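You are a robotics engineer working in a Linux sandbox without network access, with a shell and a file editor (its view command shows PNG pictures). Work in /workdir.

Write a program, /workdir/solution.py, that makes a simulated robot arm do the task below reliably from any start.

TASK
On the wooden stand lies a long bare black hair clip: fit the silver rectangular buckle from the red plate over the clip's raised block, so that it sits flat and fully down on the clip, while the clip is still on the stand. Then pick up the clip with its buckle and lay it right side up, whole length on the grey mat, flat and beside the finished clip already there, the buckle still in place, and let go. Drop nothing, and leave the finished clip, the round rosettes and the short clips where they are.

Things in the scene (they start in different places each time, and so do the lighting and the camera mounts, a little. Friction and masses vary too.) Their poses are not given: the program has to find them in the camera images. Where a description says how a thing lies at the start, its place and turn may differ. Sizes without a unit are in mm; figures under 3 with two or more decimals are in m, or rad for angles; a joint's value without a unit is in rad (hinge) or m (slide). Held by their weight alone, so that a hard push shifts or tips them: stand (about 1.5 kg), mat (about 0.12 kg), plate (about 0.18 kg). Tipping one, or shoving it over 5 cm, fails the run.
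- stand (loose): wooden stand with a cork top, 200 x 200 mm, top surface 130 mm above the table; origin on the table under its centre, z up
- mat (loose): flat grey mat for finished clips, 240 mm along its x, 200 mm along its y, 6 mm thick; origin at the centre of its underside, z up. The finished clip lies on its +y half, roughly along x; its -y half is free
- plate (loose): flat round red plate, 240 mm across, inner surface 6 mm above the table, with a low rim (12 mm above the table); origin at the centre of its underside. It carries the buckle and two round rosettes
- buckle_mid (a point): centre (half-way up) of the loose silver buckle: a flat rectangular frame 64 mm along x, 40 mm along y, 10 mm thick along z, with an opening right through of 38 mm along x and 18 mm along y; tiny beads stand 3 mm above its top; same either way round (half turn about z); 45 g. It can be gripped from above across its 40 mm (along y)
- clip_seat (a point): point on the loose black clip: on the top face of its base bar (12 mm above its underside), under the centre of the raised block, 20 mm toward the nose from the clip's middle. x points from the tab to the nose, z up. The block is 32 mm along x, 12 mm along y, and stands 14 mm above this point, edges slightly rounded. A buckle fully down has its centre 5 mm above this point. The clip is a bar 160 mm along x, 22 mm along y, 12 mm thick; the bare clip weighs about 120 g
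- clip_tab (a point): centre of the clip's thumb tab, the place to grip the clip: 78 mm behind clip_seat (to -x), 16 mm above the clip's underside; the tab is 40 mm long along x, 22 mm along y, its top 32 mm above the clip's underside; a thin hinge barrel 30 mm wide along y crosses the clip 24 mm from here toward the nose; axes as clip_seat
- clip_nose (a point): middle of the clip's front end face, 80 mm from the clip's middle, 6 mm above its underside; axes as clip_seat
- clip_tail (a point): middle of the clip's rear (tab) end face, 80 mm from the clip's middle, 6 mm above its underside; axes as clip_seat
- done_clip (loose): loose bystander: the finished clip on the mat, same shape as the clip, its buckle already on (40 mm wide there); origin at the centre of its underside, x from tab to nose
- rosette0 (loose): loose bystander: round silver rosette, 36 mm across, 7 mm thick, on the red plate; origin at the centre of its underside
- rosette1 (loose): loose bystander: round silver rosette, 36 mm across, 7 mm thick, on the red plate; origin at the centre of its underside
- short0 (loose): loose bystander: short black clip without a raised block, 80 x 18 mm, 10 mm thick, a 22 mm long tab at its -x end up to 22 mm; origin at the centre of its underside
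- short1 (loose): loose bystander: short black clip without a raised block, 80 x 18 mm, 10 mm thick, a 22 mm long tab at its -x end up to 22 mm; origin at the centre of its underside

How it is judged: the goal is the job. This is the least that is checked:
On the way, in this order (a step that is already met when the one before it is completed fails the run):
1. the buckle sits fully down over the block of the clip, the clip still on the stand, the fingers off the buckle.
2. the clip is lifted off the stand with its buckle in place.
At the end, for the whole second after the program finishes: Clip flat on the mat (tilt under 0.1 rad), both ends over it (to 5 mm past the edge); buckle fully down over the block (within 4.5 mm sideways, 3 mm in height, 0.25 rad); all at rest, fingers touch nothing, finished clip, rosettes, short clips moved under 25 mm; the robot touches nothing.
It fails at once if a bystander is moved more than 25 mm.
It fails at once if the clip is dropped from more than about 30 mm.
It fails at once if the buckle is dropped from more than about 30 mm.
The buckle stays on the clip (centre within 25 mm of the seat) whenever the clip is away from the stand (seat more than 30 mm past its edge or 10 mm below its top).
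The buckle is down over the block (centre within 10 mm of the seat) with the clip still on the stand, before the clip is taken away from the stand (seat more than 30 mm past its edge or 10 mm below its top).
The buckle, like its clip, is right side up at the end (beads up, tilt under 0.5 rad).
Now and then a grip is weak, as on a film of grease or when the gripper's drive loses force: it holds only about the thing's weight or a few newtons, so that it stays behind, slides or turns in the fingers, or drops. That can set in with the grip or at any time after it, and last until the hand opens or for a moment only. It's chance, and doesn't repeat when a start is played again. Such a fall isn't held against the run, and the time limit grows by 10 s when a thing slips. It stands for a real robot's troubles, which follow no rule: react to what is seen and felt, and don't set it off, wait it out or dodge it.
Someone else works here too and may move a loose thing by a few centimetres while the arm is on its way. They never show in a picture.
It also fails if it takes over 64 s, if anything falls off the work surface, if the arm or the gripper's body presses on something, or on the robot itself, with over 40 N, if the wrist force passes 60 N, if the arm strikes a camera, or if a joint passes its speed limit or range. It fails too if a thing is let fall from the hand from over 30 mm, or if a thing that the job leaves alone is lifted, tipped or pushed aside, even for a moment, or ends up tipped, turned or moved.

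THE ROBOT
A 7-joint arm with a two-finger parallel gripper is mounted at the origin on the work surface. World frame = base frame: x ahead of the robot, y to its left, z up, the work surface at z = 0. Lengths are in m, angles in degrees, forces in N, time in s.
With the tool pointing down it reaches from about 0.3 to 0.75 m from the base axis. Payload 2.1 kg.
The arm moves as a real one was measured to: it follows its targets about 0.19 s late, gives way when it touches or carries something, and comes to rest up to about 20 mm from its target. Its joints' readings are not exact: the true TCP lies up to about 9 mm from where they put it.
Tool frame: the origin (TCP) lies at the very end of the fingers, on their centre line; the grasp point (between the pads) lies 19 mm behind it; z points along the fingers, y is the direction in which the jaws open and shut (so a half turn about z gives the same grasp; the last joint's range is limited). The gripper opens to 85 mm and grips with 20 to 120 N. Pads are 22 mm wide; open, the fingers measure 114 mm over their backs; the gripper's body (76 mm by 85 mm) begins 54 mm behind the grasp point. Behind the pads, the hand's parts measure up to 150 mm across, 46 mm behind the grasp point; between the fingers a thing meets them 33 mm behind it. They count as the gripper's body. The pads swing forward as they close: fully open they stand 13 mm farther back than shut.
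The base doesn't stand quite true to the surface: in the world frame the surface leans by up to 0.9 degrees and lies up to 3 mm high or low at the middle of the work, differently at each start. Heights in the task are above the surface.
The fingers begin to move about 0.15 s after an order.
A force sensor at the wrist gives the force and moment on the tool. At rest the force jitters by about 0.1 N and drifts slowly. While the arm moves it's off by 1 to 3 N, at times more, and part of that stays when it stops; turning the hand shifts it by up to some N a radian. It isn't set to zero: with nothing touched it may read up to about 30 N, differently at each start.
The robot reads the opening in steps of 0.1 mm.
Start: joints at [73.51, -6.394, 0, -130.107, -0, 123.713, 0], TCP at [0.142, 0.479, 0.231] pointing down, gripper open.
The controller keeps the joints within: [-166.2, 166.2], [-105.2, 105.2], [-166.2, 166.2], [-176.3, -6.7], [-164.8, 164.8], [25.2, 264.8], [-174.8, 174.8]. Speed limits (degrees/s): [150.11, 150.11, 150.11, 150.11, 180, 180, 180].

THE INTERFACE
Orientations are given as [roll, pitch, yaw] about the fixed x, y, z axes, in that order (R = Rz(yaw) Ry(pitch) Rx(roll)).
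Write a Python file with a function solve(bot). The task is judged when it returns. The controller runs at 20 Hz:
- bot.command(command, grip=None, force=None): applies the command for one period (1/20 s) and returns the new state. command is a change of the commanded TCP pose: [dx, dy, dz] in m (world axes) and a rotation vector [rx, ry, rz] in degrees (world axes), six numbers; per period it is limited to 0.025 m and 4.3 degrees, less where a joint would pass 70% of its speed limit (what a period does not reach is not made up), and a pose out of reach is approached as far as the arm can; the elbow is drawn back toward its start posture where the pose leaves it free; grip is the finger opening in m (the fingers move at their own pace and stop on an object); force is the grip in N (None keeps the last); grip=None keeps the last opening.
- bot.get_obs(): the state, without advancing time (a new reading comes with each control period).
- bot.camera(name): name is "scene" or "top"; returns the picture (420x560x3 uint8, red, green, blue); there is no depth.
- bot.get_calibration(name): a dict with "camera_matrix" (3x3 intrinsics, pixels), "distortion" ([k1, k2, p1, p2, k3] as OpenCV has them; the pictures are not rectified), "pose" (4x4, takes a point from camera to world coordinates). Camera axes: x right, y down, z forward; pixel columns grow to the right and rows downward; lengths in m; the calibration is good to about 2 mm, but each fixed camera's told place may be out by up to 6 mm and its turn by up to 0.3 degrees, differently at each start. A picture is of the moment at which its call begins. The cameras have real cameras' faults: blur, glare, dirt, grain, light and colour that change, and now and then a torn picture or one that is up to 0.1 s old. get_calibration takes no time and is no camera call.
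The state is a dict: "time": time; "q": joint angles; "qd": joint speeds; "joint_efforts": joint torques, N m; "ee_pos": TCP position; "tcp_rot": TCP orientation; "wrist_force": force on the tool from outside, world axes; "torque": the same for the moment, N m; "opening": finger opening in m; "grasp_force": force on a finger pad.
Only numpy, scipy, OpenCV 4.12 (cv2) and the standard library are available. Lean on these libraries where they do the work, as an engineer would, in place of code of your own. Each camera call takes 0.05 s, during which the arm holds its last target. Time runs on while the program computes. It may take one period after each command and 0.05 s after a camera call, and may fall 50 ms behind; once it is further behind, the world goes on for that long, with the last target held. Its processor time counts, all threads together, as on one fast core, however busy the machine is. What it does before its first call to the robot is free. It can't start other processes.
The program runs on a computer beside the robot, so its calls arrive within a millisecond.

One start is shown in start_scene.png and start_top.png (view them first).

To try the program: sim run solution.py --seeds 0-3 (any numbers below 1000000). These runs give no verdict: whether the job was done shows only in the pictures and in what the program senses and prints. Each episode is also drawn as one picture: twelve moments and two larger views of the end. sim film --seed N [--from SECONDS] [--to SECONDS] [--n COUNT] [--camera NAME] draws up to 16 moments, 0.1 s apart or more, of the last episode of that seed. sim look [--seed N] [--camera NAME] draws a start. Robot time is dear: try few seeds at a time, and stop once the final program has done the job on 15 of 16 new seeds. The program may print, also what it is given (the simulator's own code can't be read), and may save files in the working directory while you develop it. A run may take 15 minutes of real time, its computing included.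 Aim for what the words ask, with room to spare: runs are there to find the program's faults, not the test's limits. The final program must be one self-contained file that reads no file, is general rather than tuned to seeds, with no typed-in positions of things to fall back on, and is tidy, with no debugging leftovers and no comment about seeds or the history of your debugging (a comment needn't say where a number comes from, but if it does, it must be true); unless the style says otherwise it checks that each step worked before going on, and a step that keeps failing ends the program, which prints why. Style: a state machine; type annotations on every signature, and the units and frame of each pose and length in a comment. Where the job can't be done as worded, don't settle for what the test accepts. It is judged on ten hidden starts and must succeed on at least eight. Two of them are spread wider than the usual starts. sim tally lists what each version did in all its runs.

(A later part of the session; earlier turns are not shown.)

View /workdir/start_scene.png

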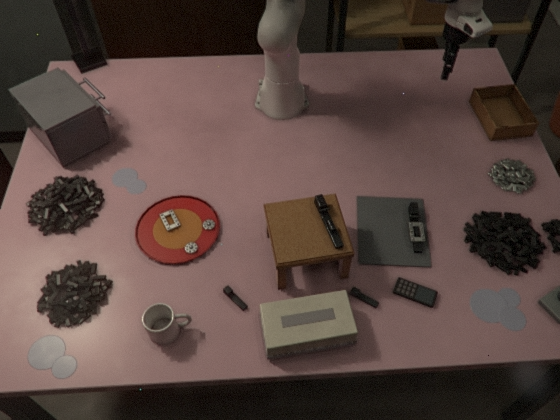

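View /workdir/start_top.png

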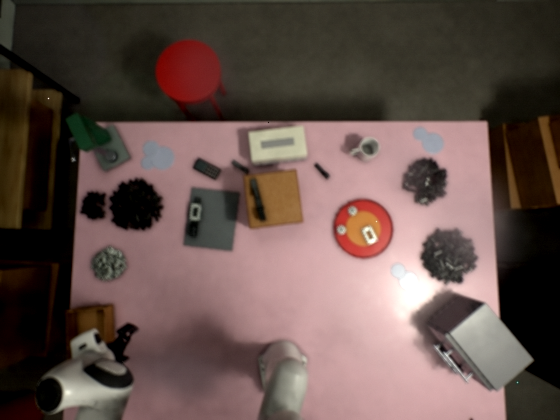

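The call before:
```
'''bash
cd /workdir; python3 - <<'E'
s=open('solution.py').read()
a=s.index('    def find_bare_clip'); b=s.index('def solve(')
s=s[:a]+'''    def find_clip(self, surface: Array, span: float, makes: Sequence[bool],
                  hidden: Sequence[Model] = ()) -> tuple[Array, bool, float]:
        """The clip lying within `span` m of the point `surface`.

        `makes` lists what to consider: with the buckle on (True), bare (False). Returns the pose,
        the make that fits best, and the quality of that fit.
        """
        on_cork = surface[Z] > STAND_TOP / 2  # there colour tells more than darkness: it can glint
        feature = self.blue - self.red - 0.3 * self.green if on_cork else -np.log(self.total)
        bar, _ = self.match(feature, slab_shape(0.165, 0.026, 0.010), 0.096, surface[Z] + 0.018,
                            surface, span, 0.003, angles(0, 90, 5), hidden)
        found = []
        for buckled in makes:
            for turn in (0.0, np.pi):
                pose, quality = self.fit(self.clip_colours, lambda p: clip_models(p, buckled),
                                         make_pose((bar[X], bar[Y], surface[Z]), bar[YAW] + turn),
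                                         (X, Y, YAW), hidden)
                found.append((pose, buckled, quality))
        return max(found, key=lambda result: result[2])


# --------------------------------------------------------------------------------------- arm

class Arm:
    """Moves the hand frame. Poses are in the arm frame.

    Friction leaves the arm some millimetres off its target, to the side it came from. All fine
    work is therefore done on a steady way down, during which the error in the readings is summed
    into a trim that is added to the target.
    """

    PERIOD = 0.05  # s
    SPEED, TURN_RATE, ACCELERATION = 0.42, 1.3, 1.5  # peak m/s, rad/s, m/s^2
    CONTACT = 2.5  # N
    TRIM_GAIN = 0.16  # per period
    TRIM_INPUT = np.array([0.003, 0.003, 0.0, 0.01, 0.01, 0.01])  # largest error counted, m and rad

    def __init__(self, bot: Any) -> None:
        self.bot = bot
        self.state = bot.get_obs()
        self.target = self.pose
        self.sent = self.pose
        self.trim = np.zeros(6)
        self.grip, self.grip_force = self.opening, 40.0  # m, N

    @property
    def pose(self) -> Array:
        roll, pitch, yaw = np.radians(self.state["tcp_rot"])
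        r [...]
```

View /workdir/pics/z.png

```text
seed 2: ran (61.9 s, 1.2 s of it while the program computed)
  peaks (forces smoothed over 0.04 s; joint_speed as a share of its limit): {'wrist_N': 5.29, 'joint_speed': 0.47}
  printed:
    15.6 s: the buckle caught on the block
    18.5 s: the buckle caught on the block
    21.1 s: the buckle caught on the block
    31.3 s: the buckle caught on the block
    35.0 s: the buckle caught on the block
    38.1 s: the buckle caught on the block
    42.0 s: the buckle caught on the block
    47.2 s: the buckle or the clip is not where expected
    52.2 s: the buckle or the clip is not where expected
    60.5 s: the buckle caught on the block
    Stopped: step FIT_BUCKLE keeps failing
    survey@0.0 pick_buckle@0.1 view_clip@6.3 touch_block@9.2 fit_buckle@12.9 fit_buckle@15.6 fit_buckle@18.5 view_clip@21.1 touch_block@22.8 fit_buckle@26.3 fit_buckle@31.3 fit_buckle@35.0 fit_buckle@38.1 view_clip@42.0 touch_block@43.7 view_clip@47.2 touch_block@48.9 view_clip@52.2 touch_block@54.0 fit_buckle@57.3
seed 3: ran (36.8 s, 1.05 s of it while the program computed)
  peaks (forces smoothed over 0.04 s; joint_speed as a share of its limit): {'wrist_N': 5.94, 'joint_speed': 0.59}
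  printed:
    11.1 s: the clip is no longer where it was
    14.4 s: the clip is no longer where it was
    17.6 s: the clip is no longer where it was
    20.8 s: the clip is no longer where it was
    29.8 s: the buckle caught on the block
    33.3 s: the buckle caught on the block
    Stopped: step TOUCH_BLOCK keeps failing
    survey@0.0 pick_buckle@0.1 view_clip@7.1 touch_block@9.6 view_clip@11.1 touch_block@12.9 view_clip@14.4 touch_block@16.1 view_clip@17.6 touch_block@19.2 view_clip@20.8 touch_block@22.4 fit_buckle@25.9 fit_buckle@29.8 view_clip@33.3
seed 4: stopped at 74.00 s: out of time (74.0 s, 2.87 s of it while the program computed)
  peaks (forces smoothed over 0.04 s; joint_speed as a share of its limit): {'wrist_N': 11.11, 'joint_speed': 0.39}
  printed:
    14.1 s: the buckle caught on the block
    19.3 s: the buckle or the clip is not where expected
    43.5 s: the buckle is not on its seat
    51.8 s: the fingers missed the buckle
    56.4 s: the buckle is not on its seat
    64.2 s: the fingers missed the tab
    72.5 s: the fingers missed the buckle
    survey@0.0 pick_buckle@0.1 view_clip@5.6 touch_block@8.4 fit_buckle@12.0 view_clip@14.1 touch_block@15.9 view_clip@19.3 touch_block@21.1 fit_buckle@24.2 approach_tab@28.4 pick_clip@29.9 carry_clip@32.9 lay_clip@34.8 reassess@38.4 approach_tab@40.6 reassess@43.5 pick_buckle@44.9 reassess@51.8 approach_tab@53.5 reassess@56.4 approach_tab@58.1 pick_clip@59.5 reassess@64.2 pick_buckle@65.7 reassess@72.5
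seed 2 drawn, picture: /workdir/pics/film_20_2.png
seed 3 drawn, picture: /workdir/pics/film_20_3.png
seed 4 drawn, picture: /workdir/pics/film_20_4.png
3 run

seed 2
  survey         0.0 shift [0. 0. 0.] held [0. 0. 0. 0. 0. 0.]
  pick_buckle    0.1 shift [0. 0. 0.] held [0. 0. 0. 0. 0. 0.]
  view_clip      6.3 shift [-5.5 10.1 -4.2] held [3.  0.  0.5 0.  0.  0. ]
  touch_block    9.2 shift [-5.5 10.1 -4.2] held [3.  0.  0.5 0.  0.  0. ]
  fit_buckle    12.9 shift [ 6.5 13.3  0.9] held [3.  0.  0.5 0.  0.  0. ]
  fit_buckle    15.6 shift [ 9.4 13.5  0.9] held [3.  0.  0.5 0.  0.  0. ]
  fit_buckle    18.5 shift [ 9.  13.1  0.9] held [3.  0.  0.5 0.  0.  0. ]
  view_clip     21.1 shift [ 9.  13.1  0.9] held [3.  0.  0.5 0.  0.  0. ]
  touch_block   22.8 shift [ 9.  13.1  0.9] held [3.  0.  0.5 0.  0.  0. ]
  fit_buckle    26.3 shift [-0.3 13.   1.3] held [3.  0.  0.5 0.  0.  0. ]
  fit_buckle    31.3 shift [ 7.9 13.9  1.3] held [3.  0.  0.5 0.  0.  0. ]
  fit_buckle    35.0 shift [ 8.8 12.7  1.3] held [3.  0.  0.5 0.  0.  0. ]
  fit_buckle    38.1 shift [ 8.4 13.6  1.3] held [3.  0.  0.5 0.  0.  0. ]
  view_clip     42.0 shift [ 8.4 13.6  1.3] held [3.  0.  0.5 0.  0.  0. ]
  touch_block   43.7 shift [ 8.4 13.6  1.3] held [3.  0.  0.5 0.  0.  0. ]
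  view_clip     47.2 shift [ 8.4 13.6  1.3] held [3.  0.  0.5 0.  0.  0. ]
  touch_block   48.9 shift [ 8.4 13.6  1.3] held [3.  0.  0.5 0.  0.  0. ]
  view_clip     52.2 shift [ 8.4 13.6  1.1] held [3.  0.  0.5 0.  0.  0. ]
  touch_block   54.0 shift [-20.4   5.6   1.1] held [3.  0.  0.5 0.  0.  0. ]
  fit_buckle    57.3 shift [10.6 13.9  0.8] held [3.  0.  0.5 0.  0.  0. ]
    3.6 register_fingers   q=0.82 [470.8 345.9  46.9  -1.3  -0.9 -40.3] [1.3 0.  0.  0.  0.  0. ]
    3.6 find_buckle        q=0.92 [481.  337.6   6.    0.    0.  -41.4] [ 0.2  0.1  0.   0.   0.  -3.9]
    9.2 find_clip          q=0.89 [ 543.1 -106.4  130.     0.     0.    36.2] [-2.9  2.6  0.   0.   0.   1.2]
    9.2 register_buckle    q=0.53 [ 477.  -105.3  260.5    0.8    3.8    3.4] [0.2 1.8 0.  0.  4.1 0. ]
   10.8 register_buckle    q=0.55 [556.1 -79.7 175.7   1.2   1.4  36.3] [2.3 1.1 0.  0.  0.  0. ]
   10.8 clip_has_moved     q=0.90 [ 542.1 -106.3  130.     0.     0.    36.2] [-1.   0.1  0.   0.   0.   0. ]
   12.9 register_buckle    q=0.56 [558.2 -84.1 156.    0.1  -0.4  36.3] [ 2.8 -2.9  0.   0.   0.   0. ]
   12.9 clip_has_moved     q=0.84 [ 543.  -106.3  130.     0.     0.    36.2] [-0.1  0.1  0.   0.   0.   0. ]
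   15.6 register_buckle    q=0.63 [561.3 -94.2 155.4  -0.1  -0.1  36.5] [6.1 0.1 0.  0.  0.  0. ]
   15.6 clip_has_moved     q=0.91 [ 542.1 -106.8  130.     0.     0.    36.2] [-1.  -0.4  0.   0.   0.   0. ]
   18.5 register_buckle    q=0.59 [559.5 -95.1 155.4  -0.1  -0.2  36.4] [ 6.3 -0.6  0.   0.   0.   0. ]
   18.5 clip_has_moved     q=0.91 [ 541.6 -107.1  130.     0.     0.    36.2] [-1.5 -0.7  0.   0.   0.   0. ]
   21.1 register_buckle    q=0.51 [557.8 -95.1 155.3  -0.1  -0.1  36.2] [ 3.8 -1.4  0.   0.   0.   0. ]
   22.8 find_clip          q=0.89 [ 543.  -106.2  130.     0.     0.    36.2] [-3.   2.8  0.   0.   0.   1.2]
   22.8 register_buckle    q=0.54 [ 469.4 -108.1  262.     0.5    2.3    3.5] [1.9 6.1 0.  0.  1.7 0. ]
   24.4 register_buckle    q=0.44 [542.9 -84.9 176.    0.9   1.1  34.4] [1.5 1.5 0.  0.  0.  0. ]
   24.4 clip_has_moved     q=0.90 [ 542.2 -106.2  130.     0.     0.    36.2] [-0.7 -0.1  0.   0.   0.   0. ]
   26.3 register_buckle    q=0.63 [543.5 -85.4 156.   -0.3  -0.1  36.4] [-2.7 -0.3  0.   0.   0.   0. ]
   26.3 clip_has_moved     q=0.89 [ 542.5 -106.5  130.     0.     0.    36.2] [-0.4 -0.3  0.   0.   0.   0. ]
   31.3 register_buckle    q=0.55 [570.6 -92.2 156.1   0.1   0.   36.3] [5. 1. 0. 0. 0. 0.]
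   31.3 clip_has_moved     q=0.89 [ 542.6 -106.2  130.     0.     0.    36.2] [-0.3 -0.1  0.   0.   0.   0. ]
   35.0 register_buckle    q=0.61 [559.5 -93.8 156.1  -0.1  -0.2  36.2] [4.4 1.2 0.  0.  0.  0. ]
   35.0 clip_has_moved     q=0.89 [ 542.3 -107.   130.     0.     0.    36.2] [-0.7 -0.8  0.   0.   0.   0. ]
   38.1 register_buckle    q=0.75 [563.4 -95.9 155.9   0.3   0.1  36.2] [6.1 0.7 0.  0.  0.  0. ]
   38.1 clip_has_moved     q=0.92 [ 542.5 -107.   130.     0.     0.    36.2] [-0.5 -0.8  0.   0.   0.   0. ]
   42.0 register_buckle    q=0.53 [557.  -97.6 155.1  -0.2  -0.2  36.3] [ 5.1 -1.9  0.   0.   0.   0. ]
   43.7 find_clip          q=0.92 [ 543.  -106.3  130.     0.     0.    36.3] [-3.   2.7  0.   0.   0.   1.3]
   43.7 register_buckle    q=0.53 [ 482.3 -117.4  261.9   -0.5    7.1    5.4] [ 3.5 -6.7  0.   0.   7.7  0. ]
   45.2 register_buckle    q=0.52 [545.8 -86.1 176.1  -0.3   0.   36.3] [-2.6 -0.9  0.   0.   0.   0. ]
   45.2 clip_has_moved     q=0.92 [ 543.  -106.3  130.     0.     0.    36.3] [0. 0. 0. 0. 0. 0.]
   47.2 register_buckle    q=0.54 [552.1 -85.7 156.   -0.3  -0.   36.4] [ 3.4 -1.   0.   0.   0.   0. ]
   48.9 find_clip          q=0.91 [ 543.2 -106.4  130.     0.     0.    36.3] [-2.8  2.6  0.   0.   0.   1.3]
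   48.9 register_buckle    q=0.49 [ 476.3 -120.7  261.9   -0.6    8.6    5.2] [ 3.3 -7.9  0.   0.   9.7  0. ]
   50.4 register_buckle    q=0.47 [548.  -87.5 176.   -0.3  -0.   36.2] [5.  2.2 0.  0.  0.  0. ]
   50.4 clip_has_moved     q=0.92 [ 541.9 -106.7  130.     0.     0.    36.3] [-1.3 -0.4  0.   0.   0.   0. ]
   52.2 register_buckle    q=0.44 [553.3 -85.5 156.   -0.1  -0.1  36.3] [ 2.2 -0.9  0.   0.   0.   0. ]
   54.0 find_clip          q=0.91 [ 543.2 -106.4  130.     0.     0.    36.2] [-2.8  2.6  0.   0.   0.   1.2]
   54.0 register_buckle    q=0.58 [ 477.5 -114.1  261.9   -0.3    6.4    5. ] [ 2.3 -6.   0.   0.   7.8  0. ]
   55.5 register_buckle    q=0.54 [581.4 -73.9 175.6   0.   -0.5  36. ] [5.5 1.2 0.  0.  0.  0. ]
   55.5 clip_has_moved     q=0.83 [ 543.2 -106.4  130.     0.     0.    36.2] [0. 0. 0. 0. 0. 0.]
   57.3 register_buckle    q=0.62 [584.4 -77.1 156.   -0.   -0.1  36.4] [ 4.  -1.2  0.   0.   0.   0. ]
   57.3 clip_has_moved     q=0.88 [ 541.6 -105.5  130.     0.     0.    36.2] [-1.6  0.9  0.   0.   0.   0. ]
   60.5 register_buckle    q=0.66 [561.9 -91.4 155.6  -0.2  -0.1  36.2] [ 4.  -0.2  0.   0.   0.   0. ]
   60.5 clip_has_moved     q=0.88 [ 543.2 -106.4  130.     0.     0.    36.2] [0. 0. 0. 0. 0. 0.]
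seed 3
  survey         0.0 shift [0. 0. 0.] held [0. 0. 0. 0. 0. 0.]
  pick_buckle    0.1 shift [0. 0. 0.] held [0. 0. 0. 0. 0. 0.]
  view_clip      7.1 shift [-2.6  6.6  3.2] held [3.  0.  0.2 0.  0.  0. ]
  touch_block    9.6 shift [-2.6  6.6  3.2] held [3.  0.  0.2 0.  0.  0. ]
  view_clip     11.1 shift [-2.8  8.9  3.2] held [3.  0.  0.2 0.  0.  0. ]
  touch_block   12.9 shift [-2.8  8.9  3.2] held [3.  0.  0.2 0.  0.  0. ]
  view_clip     14.4 shift [-2.4  9.4  3.2] held [3.  0.  0.2 0.  0.  0. ]
  touch_block   16.1 shift [-2.4  9.4  3.2] held [3.  0.  0.2 0.  0.  0. ]
  view_clip     17.6 shift [-2.4  9.4  3.2] held [3.  0.  0.2 0.  0.  0. ]
  touch_block   19.2 shift [-2.4  9.4  3.2] held [3.  0.  0.2 0.  0.  0. ]
  view_clip     20.8 shift [-2.4  9.4  3.2] held [3.  0.  0.2 0.  0.  0. ]
  touch_block   22.4 shift [-33.5  -5.8   3.2] held [  3.    0.    0.2   0.  -16.4   0. ]
  fit_buckle    25.9 shift [ 4.7 11.1  7.1] held [  3.    0.    0.2   0.  -16.4   0. ]
  fit_buckle    29.8 shift [ 7.5 12.6  7.1] held [  3.    0.    0.2   0.  -16.4   0. ]
  view_clip     33.3 shift [ 1.2 12.3  7.1] held [  3.    0.    0.2   0.  -16.4   0. ]
    3.9 register_fingers   q=0.82 [475.7 -76.5  48.   -0.9   0.5 -28.1] [-3.   0.9  0.   0.   0.   0. ]
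    3.9 find_buckle        q=0.87 [485.6 -85.1   6.    0.    0.  -28.1] [-0.1  0.2  0.   0.   0.   1.9]
    9.6 find_clip          q=0.93 [ 402.2 -348.4  130.     0.     0.   -18. ] [-2.8 -2.4  0.   0.   0.  -3. ]
    9.6 register_buckle    q=0.53 [ 341.2 -372.5  260.1   -0.7   -4.5   15.7] [ 1.1  2.7  0.   0.  -3.9  0. ]
   11.1 register_buckle    q=0.64 [ 426.7 -342.9  176.5   -0.2    0.2  -16.5] [-0.2  2.3  0.   0.   0.   0. ]
   11.1 clip_has_moved     q=0.93 [ 398.9 -347.7  130.     0.     0.   -18. ] [-3.3  0.7  0.   0.   0.   0. ]
   12.9 find_clip          q=0.93 [ 402.4 -348.5  130.     0.     0.   -18.2] [-8.6  0.5  0.   0.   0.  -3.2]
   12.9 register_buckle    q=0.53 [ 351.1 -378.   261.1    0.3    0.4   15.3] [-0.5  2.8  0.   0.   1.6  0. ]
   14.4 register_buckle    q=0.55 [ 429.7 -342.6  176.5    0.2    0.   -16.7] [0.5 0.5 0.  0.  0.  0. ]
   14.4 clip_has_moved     q=0.93 [ 398.9 -347.3  130.     0.     0.   -18.2] [-3.6  1.2  0.   0.   0.   0. ]
   16.1 find_clip          q=0.93 [ 402.3 -348.4  130.     0.     0.   -18. ] [-8.7  0.6  0.   0.   0.  -3. ]
   16.1 register_buckle    q=0.53 [ 347.5 -380.7  261.     0.2   -3.    15.3] [ 0.9  4.5  0.   0.  -2.   0. ]
   17.6 register_buckle    q=0.50 [ 429.4 -342.3  176.4    0.5   -0.1  -16.6] [-0.6 -0.5  0.   0.   0.   0. ]
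   17.6 clip_has_moved     q=0.93 [ 398.9 -347.7  130.     0.     0.   -18. ] [-3.4  0.7  0.   0.   0.   0. ]
   19.2 find_clip          q=0.93 [ 402.3 -348.4  130.     0.     0.   -18. ] [-8.7  0.6  0.   0.   0.  -3. ]
   19.2 register_buckle    q=0.52 [ 346.6 -380.8  261.     0.1   -2.2   15.3] [ 1.   5.2  0.   0.  -1.3  0. ]
   20.8 register_buckle    q=0.51 [ 429.3 -342.   176.5    0.6   -0.2  -16.6] [-0.8 -0.5  0.   0.   0.   0. ]
   20.8 clip_has_moved     q=0.93 [ 398.9 -347.7  130.     0.     0.   -18. ] [-3.3  0.7  0.   0.   0.   0. ]
   22.4 find_clip          q=0.93 [ 402.2 -348.4  130.     0.     0.   -18. ] [-8.8  0.6  0.   0.   0.  -3. ]
   22.4 register_buckle    q=0.56 [ 337.7 -383.9  261.     0.1  -17.2   15.3] [ -7.5   2.5   0.    0.  -16.4   0. ]
   24.0 register_buckle    q=0.63 [ 464.6 -330.3  174.3    0.5   -1.6  -16.7] [-1.9  1.2  0.   0.   0.   0. ]
   24.0 clip_has_moved     q=0.80 [ 401.5 -348.7  130.     0.     0.   -18. ] [-0.7 -0.3  0.   0.   0.   0. ]
   25.9 register_buckle    q=0.59 [ 435.3 -340.9  156.    -0.1   -0.2  -17.8] [ 0.  -0.2  0.   0.   0.   0. ]
   25.9 clip_has_moved     q=0.89 [ 401.3 -349.   130.     0.     0.   -18. ] [-0.8 -0.7  0.   0.   0.   0. ]
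   29.8 register_buckle    q=0.65 [ 425.1 -354.9  148.5   -0.1    0.1  -17.9] [2.9 1.5 0.  0.  0.  0. ]
   29.8 clip_has_moved     q=0.90 [ 401.9 -348.4  130.     0.     0.   -18. ] [-0.3 -0.   0.   0.   0.   0. ]
   33.3 register_buckle    q=0.57 [ 413.7 -354.3  148.5   -0.    -0.1  -18. ] [-2.7 -0.1  0.   0.   0.   0. ]
   33.3 clip_has_moved     q=0.90 [ 398.3 -347.1  130.     0.     0.   -18. ] [-3.8  1.2  0.   0.   0.   0. ]
   35.2 find_clip          q=0.93 [ 398.7 -347.1  130.     0.     0.   -17.5] [-6.3 -1.1  0.   0.   0.  -2.5]
   35.2 register_buckle    q=0.77 [ 324.  -379.8  263.4    1.8  -21.5   15.3] [-3.5  3.1  0.   0.  -5.4  0. ]
seed 4
  survey         0.0 shift [0. 0. 0.] held [0. 0. 0. 0. 0. 0.]
  pick_buckle    0.1 shift [0. 0. 0.] held [0. 0. 0. 0. 0. 0.]
  view_clip      5.6 shift [-12.7   8.6  -4.4] held [ 3.  0. -0.  0.  0.  0.]
  touch_block    8.4 shift [ 9.5 -2.8 -4.4] held [ 3.  0. -0.  0.  0.  0.]
  fit_buckle    12.0 shift [-11.1   6.9   3. ] held [ 3.  0. -0.  0.  0.  0.]
  view_clip     14.1 shift [0.3 4.3 3. ] held [ 3.  0. -0.  0.  0.  0.]
  touch_block   15.9 shift [35.6 -2.   3. ] held [  3.    0.   -0.    0.  -11.7   0. ]
  view_clip     19.3 shift [-9.2  9.  -4.7] held [  3.    0.   -0.    0.  -11.7   0. ]
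  touch_block   21.1 shift [-9.2  9.  -4.7] held [  3.    0.   -0.    0.  -11.7   0. ]
  fit_buckle    24.2 shift [-10.3   8.1  -7.9] held [  3.    0.   -0.    0.  -11.7   0. ]
  approach_tab  28.4 shift [-10.3   8.1  -7.9] held [  3.    0.   -0.    0.  -11.7   0. ]
  pick_clip     29.9 shift [-10.3   8.1  -7.9] held [  3.    0.   -0.    0.  -11.7   0. ]
  carry_clip    32.9 shift [-10.3   8.1  -7.9] held [55.8  0.  -2.3  0.  -0.1  0. ]
  lay_clip      34.8 shift [-10.3   8.1  -7.9] held [55.8  0.  -2.3  0.  -0.1  0. ]
  reassess      38.4 shift [-10.3   8.1  -7.9] held [55.8  0.  -2.3  0.  -0.1  0. ]
  approach_tab  40.6 shift [-10.3   8.1  -7.9] held [55.8  0.  -2.3  0.  -0.1  0. ]
  reassess      43.5 shift [-20.7   6.1  -7.9] held [55.8  0.  -2.3  0.  -0.1  0. ]
  pick_buckle   44.9 shift [-20.7   6.1  -7.9] held [55.8  0.  -2.3  0.  -0.1  0. ]
  reassess      51.8 shift [-20.3   4.9  -4.5] held [55.8  0.  -2.3  0.  -0.1  0. ]
  approach_tab  53.5 shift [-20.3   4.9  -4.5] held [55.8  0.  -2.3  0.  -0.1  0. ]
  reassess      56.4 shift [-17.5   4.8  -4.5] held [55.8  0.  -2.3  0.  -0.1  0. ]
  approach_tab  58.1 shift [-17.5   4.8  -4.5] held [55.8  0.  -2.3  0.  -0.1  0. ]
  pick_clip     59.5 shift [-17.2   5.2  -4.5] held [55.8  0.  -2.3  0.  -0.1  0. ]
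  reassess      64.2 shift [-17.2   5.2  -4.7] held [55.8  0.  -2.3  0.  -0.1  0. ]
  pick_buckle   65.7 shift [-17.2   5.2  -4.7] held [55.8  0.  -2.3  0.  -0.1  0. ]
  reassess      72.5 shift [-16.8   4.9  -4.5] held [55.8  0.  -2.3  0.  -0.1  0. ]
    3.0 register_fingers   q=0.82 [511.  224.   46.8   0.6   1.   80.6] [ 8.  -3.2  0.   0.   0.   0. ]
    3.0 find_buckle        q=0.83 [527.3 223.8   6.    0.    0.   80.9] [-0.3 -0.   0.   0.   0.  -1.6]
    8.4 find_clip          q=0.94 [482.9  16.8 130.    0.    0.   35.8] [-9.1 -0.2  0.   0.   0.   0.8]
    8.4 register_buckle    q=0.72 [474.2  11.7 261.1  -0.4  -8.2  -1.7] [-2.2 -2.1  0.   0.  -7.9  0. ]
    9.7 register_buckle    q=0.45 [476.4  43.7 175.8  -1.1   1.1  35.1] [5.6 1.7 0.  0.  0.  0. ]
    9.7 clip_has_moved     q=0.95 [482.5  16.8 130.    0.    0.   35.8] [-0.4 -0.   0.   0.   0.   0. ]
   12.0 register_buckle    q=0.70 [471.4  48.  156.   -0.1  -0.1  35.9] [-3.3  0.2  0.   0.   0.   0. ]
   12.0 clip_has_moved     q=0.93 [482.6  17.3 130.    0.    0.   35.8] [-0.3  0.4  0.   0.   0.   0. ]
   14.1 register_buckle    q=0.61 [512.3  26.3 162.7   0.   -0.2  35.8] [ 4.3 -2.   0.   0.   0.   0. ]
   14.1 clip_has_moved     q=0.92 [486.8  14.1 130.    0.    0.   35.8] [ 3.9 -2.7  0.   0.   0.   0. ]
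   15.9 find_clip          q=0.94 [486.   14.4 130.    0.    0.   34.1] [3.  6.4 0.  0.  0.  4.1]
   15.9 register_buckle    q=0.56 [478.8  12.5 262.5   0.7 -11.6  -1. ] [  3.2  -1.6   0.    0.  -11.7   0. ]
   17.5 register_buckle    q=0.67 [466.9  49.3 174.3   1.4  -0.5  33.4] [-1.   1.4  0.   0.   0.   0. ]
   17.5 clip_has_moved     q=0.94 [486.2  14.6 130.    0.    0.   34.1] [0.1 0.2 0.  0.  0.  0. ]
   19.3 register_buckle    q=0.77 [485.2  37.9 156.    0.4   0.3  34.4] [-1.7 -1.8  0.   0.   0.   0. ]
   19.3 clip_has_moved     q=0.94 [488.7  11.  130.    0.    0.   34.1] [ 2.6 -3.4  0.   0.   0.   0. ]
   21.1 find_clip          q=0.94 [488.5  10.  130.    0.    0.   32.3] [-9.5 -1.   0.   0.   0.   2.3]
   21.1 register_buckle    q=0.53 [401.1   4.9 264.2  -0.8  -9.1  -0.6] [-5.7 -3.7  0.   0.   0.7  0. ]
   22.7 register_buckle    q=0.64 [504.1  26.5 174.2   0.2   0.4  31.9] [ 2.9 -1.5  0.   0.   0.   0. ]
   22.7 clip_has_moved     q=0.93 [488.8  10.  130.    0.    0.   32.3] [ 0.3 -0.   0.   0.   0.   0. ]
   24.2 register_buckle    q=0.70 [496.6  32.1 156.   -0.   -0.2  32.8] [-0.8 -2.3  0.   0.   0.   0. ]
   24.2 clip_has_moved     q=0.94 [489.    9.9 130.    0.    0.   32.3] [ 0.4 -0.1  0.   0.   0.   0. ]
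   29.9 approach_tab       q=0.82 [487.8   9.7 130.    0.    0.   32.2] [-0.8 -0.3  0.   0.   0.  -0.1]
   29.9 buckle_is_seated   q=0.66 [500.1  19.7 142.    0.    0.   33.8] [-4.7 -0.6  0.   0.   0.   1.6]
   32.9 attempt            q=0.83 [444.3 -20.9 181.    0.   -1.5  32.2] [ 0.3 -0.6  0.   0.  -1.5  0. ]
   34.8 attempt            q=0.93 [ 440.6 -332.   183.6    0.     2.4   -3.8] [ 4.6 -4.7  0.   0.   2.4  0. ]
   36.1 attempt            q=0.88 [ 441.1 -332.5   53.     0.    15.4   -5.4] [ 6.2 -6.5  0.   0.  15.4  0. ]
   40.6 find_clip          q=0.95 [373.6  61.  130.    0.    0.   82.9] [-21.4  -3.    0.    0.    0.    2.8]
   40.6 find_clip          q=0.28 [376.3  67.3 130.    0.    0.   83.2] [-18.7   3.3   0.    0.    0.    3.2]
   40.6 buckle_is_seated   q=0.99 [371.4  43.8 142.    0.    0.   83. ] [0. 0. 0. 0. 0. 0.]
   43.5 register_fingers   q=0.96 [361.7 119.4 185.2   1.9   0.4  82.7] [-2.2 -0.1  0.   0.   0.   0. ]
   43.5 approach_tab       q=0.97 [373.1  58.4 130.    0.    0.  263.2] [-0.7 -5.2  0.   0.   0.   0.2]
   43.5 buckle_is_seated   q=0.99 [372.9  47.9 142.    0.    0.   83. ] [ 2.2  9.3  0.   0.   0.  -0.2]
   44.9 find_clip          q=0.96 [374.7  70.3 130.    0.    0.   82.8] [-20.3  -2.7   0.    0.    0.    2.8]
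   44.9 find_clip          q=0.94 [375.   73.7 130.    0.    0.   83. ] [-20.    0.7   0.    0.    0.    3. ]
   44.9 find_buckle        q=0.23 [512.2 332.8   6.    0.    0.   22.4] [ 0.2 -0.2  0.   0.   0.  -0.1]
   44.9 find_buckle        q=0.94 [409.6 -68.2 130.    0.    0.   -7.8] [14.6 10.8  0.   0.   0.  -7.8]
   44.9 find_buckle        q=0.86 [ 510.1 -347.6    0.     0.     0.    -1.5] [ 0.1  0.4  0.   0.   0.  -1.5]
   47.8 register_fingers   q=0.78 [397.4 -64.1 175.1   1.2   1.5  -6.3] [-3.5 -1.1  0.   0.   0.   0. ]
   47.8 find_buckle        q=0.96 [409.6 -68.3 130.    0.    0.   -7.5] [11.9 11.9  0.   0.   0.  -7.5]
   53.5 find_clip          q=0.96 [375.5  60.4 130.    0.    0.   82.8] [-19.5  -0.6   0.    0.    0.    2.8]
   53.5 find_clip          q=0.93 [375.8  63.  130.    0.    0.   82.9] [-19.2   2.    0.    0.    0.    2.9]
   53.5 buckle_is_seated   q=0.99 [373.4  40.2 142.    0.    0.   84. ] [ 0.4 -0.1  0.   0.   0.   1. ]
   56.4 register_fingers   q=0.96 [384.1 113.3 184.6   0.6   0.   81.6] [-1.1  0.4  0.   0.   0.   0. ]
   56.4 approach_tab       q=0.97 [374.8  56.6 130.    0.    0.  263.2] [-0.6 -3.6  0.   0.   0.   0.2]
   56.4 buckle_is_seated   q=0.99 [372.4  44.7 142.    0.    0.   80.6] [-0.   8.   0.   0.   0.  -2.6]
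   58.1 find_clip          q=0.96 [375.4  60.1 130.    0.    0.   82.9] [-19.6   2.1   0.    0.    0.    2.8]
   58.1 find_clip          q=0.89 [375.5  61.9 130.    0.    0.   82.8] [-19.5   3.9   0.    0.    0.    2.8]
   58.1 buckle_is_seated   q=0.99 [372.   36.2 142.    0.    0.   81. ] [-0.7 -2.3  0.   0.   0.  -2. ]
   59.5 register_fingers   q=0.97 [379.5 112.4 180.4   0.6   0.   81.7] [-3.6  0.8  0.   0.   0.   0. ]
   59.5 approach_tab       q=0.96 [374.7  55.9 130.    0.    0.  263.2] [-0.4 -2.4  0.   0.   0.   0.2]
   59.5 buckle_is_seated   q=0.99 [373.2  41.1 142.    0.    0.   82.5] [ 0.9  5.   0.   0.   0.  -0.7]
   65.7 find_clip          q=0.95 [375.6  60.6 130.    0.    0.   82.8] [-19.4   2.6   0.    0.    0.    2.8]
   65.7 find_clip          q=0.88 [375.5  59.6 130.    0.    0.   82.9] [-19.5   1.6   0.    0.    0.    2.9]
   65.7 buckle_is_seated   q=0.99 [368.4  25.1 142.    0.    0.   78.2] [ -4.4 -13.2   0.    0.    0.   -4.7]
   65.7 find_buckle        q=0.24 [512.9 332.4   6.    0.    0.   21.4] [ 0.9 -0.6  0.   0.   0.  -1.1]
   65.7 find_buckle        q=0.95 [412.1 -66.4 130.    0.    0.   -7. ] [17.1 10.6  0.   0.   0.  -7. ]
   65.7 find_buckle        q=0.86 [ 510.  -347.6    0.     0.     0.    -1.4] [ 0.   0.4  0.   0.   0.  -1.4]
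   68.6 register_fingers   q=0.79 [407.9 -64.5 175.   -0.3   1.4  -5.7] [ 0.4 -0.3  0.   0.   0.   0. ]
   68.6 find_buckle        q=0.96 [411.8 -66.3 130.    0.    0.   -7. ] [11.7 10.1  0.   0.   0.  -7. ]
```

```text
read_image /workdir/pics/z.png failed: ret.returncode=1, ret.stderr=b'convert: the picture is 1728x6624 pixels; each side may be at most 4096\n'
```

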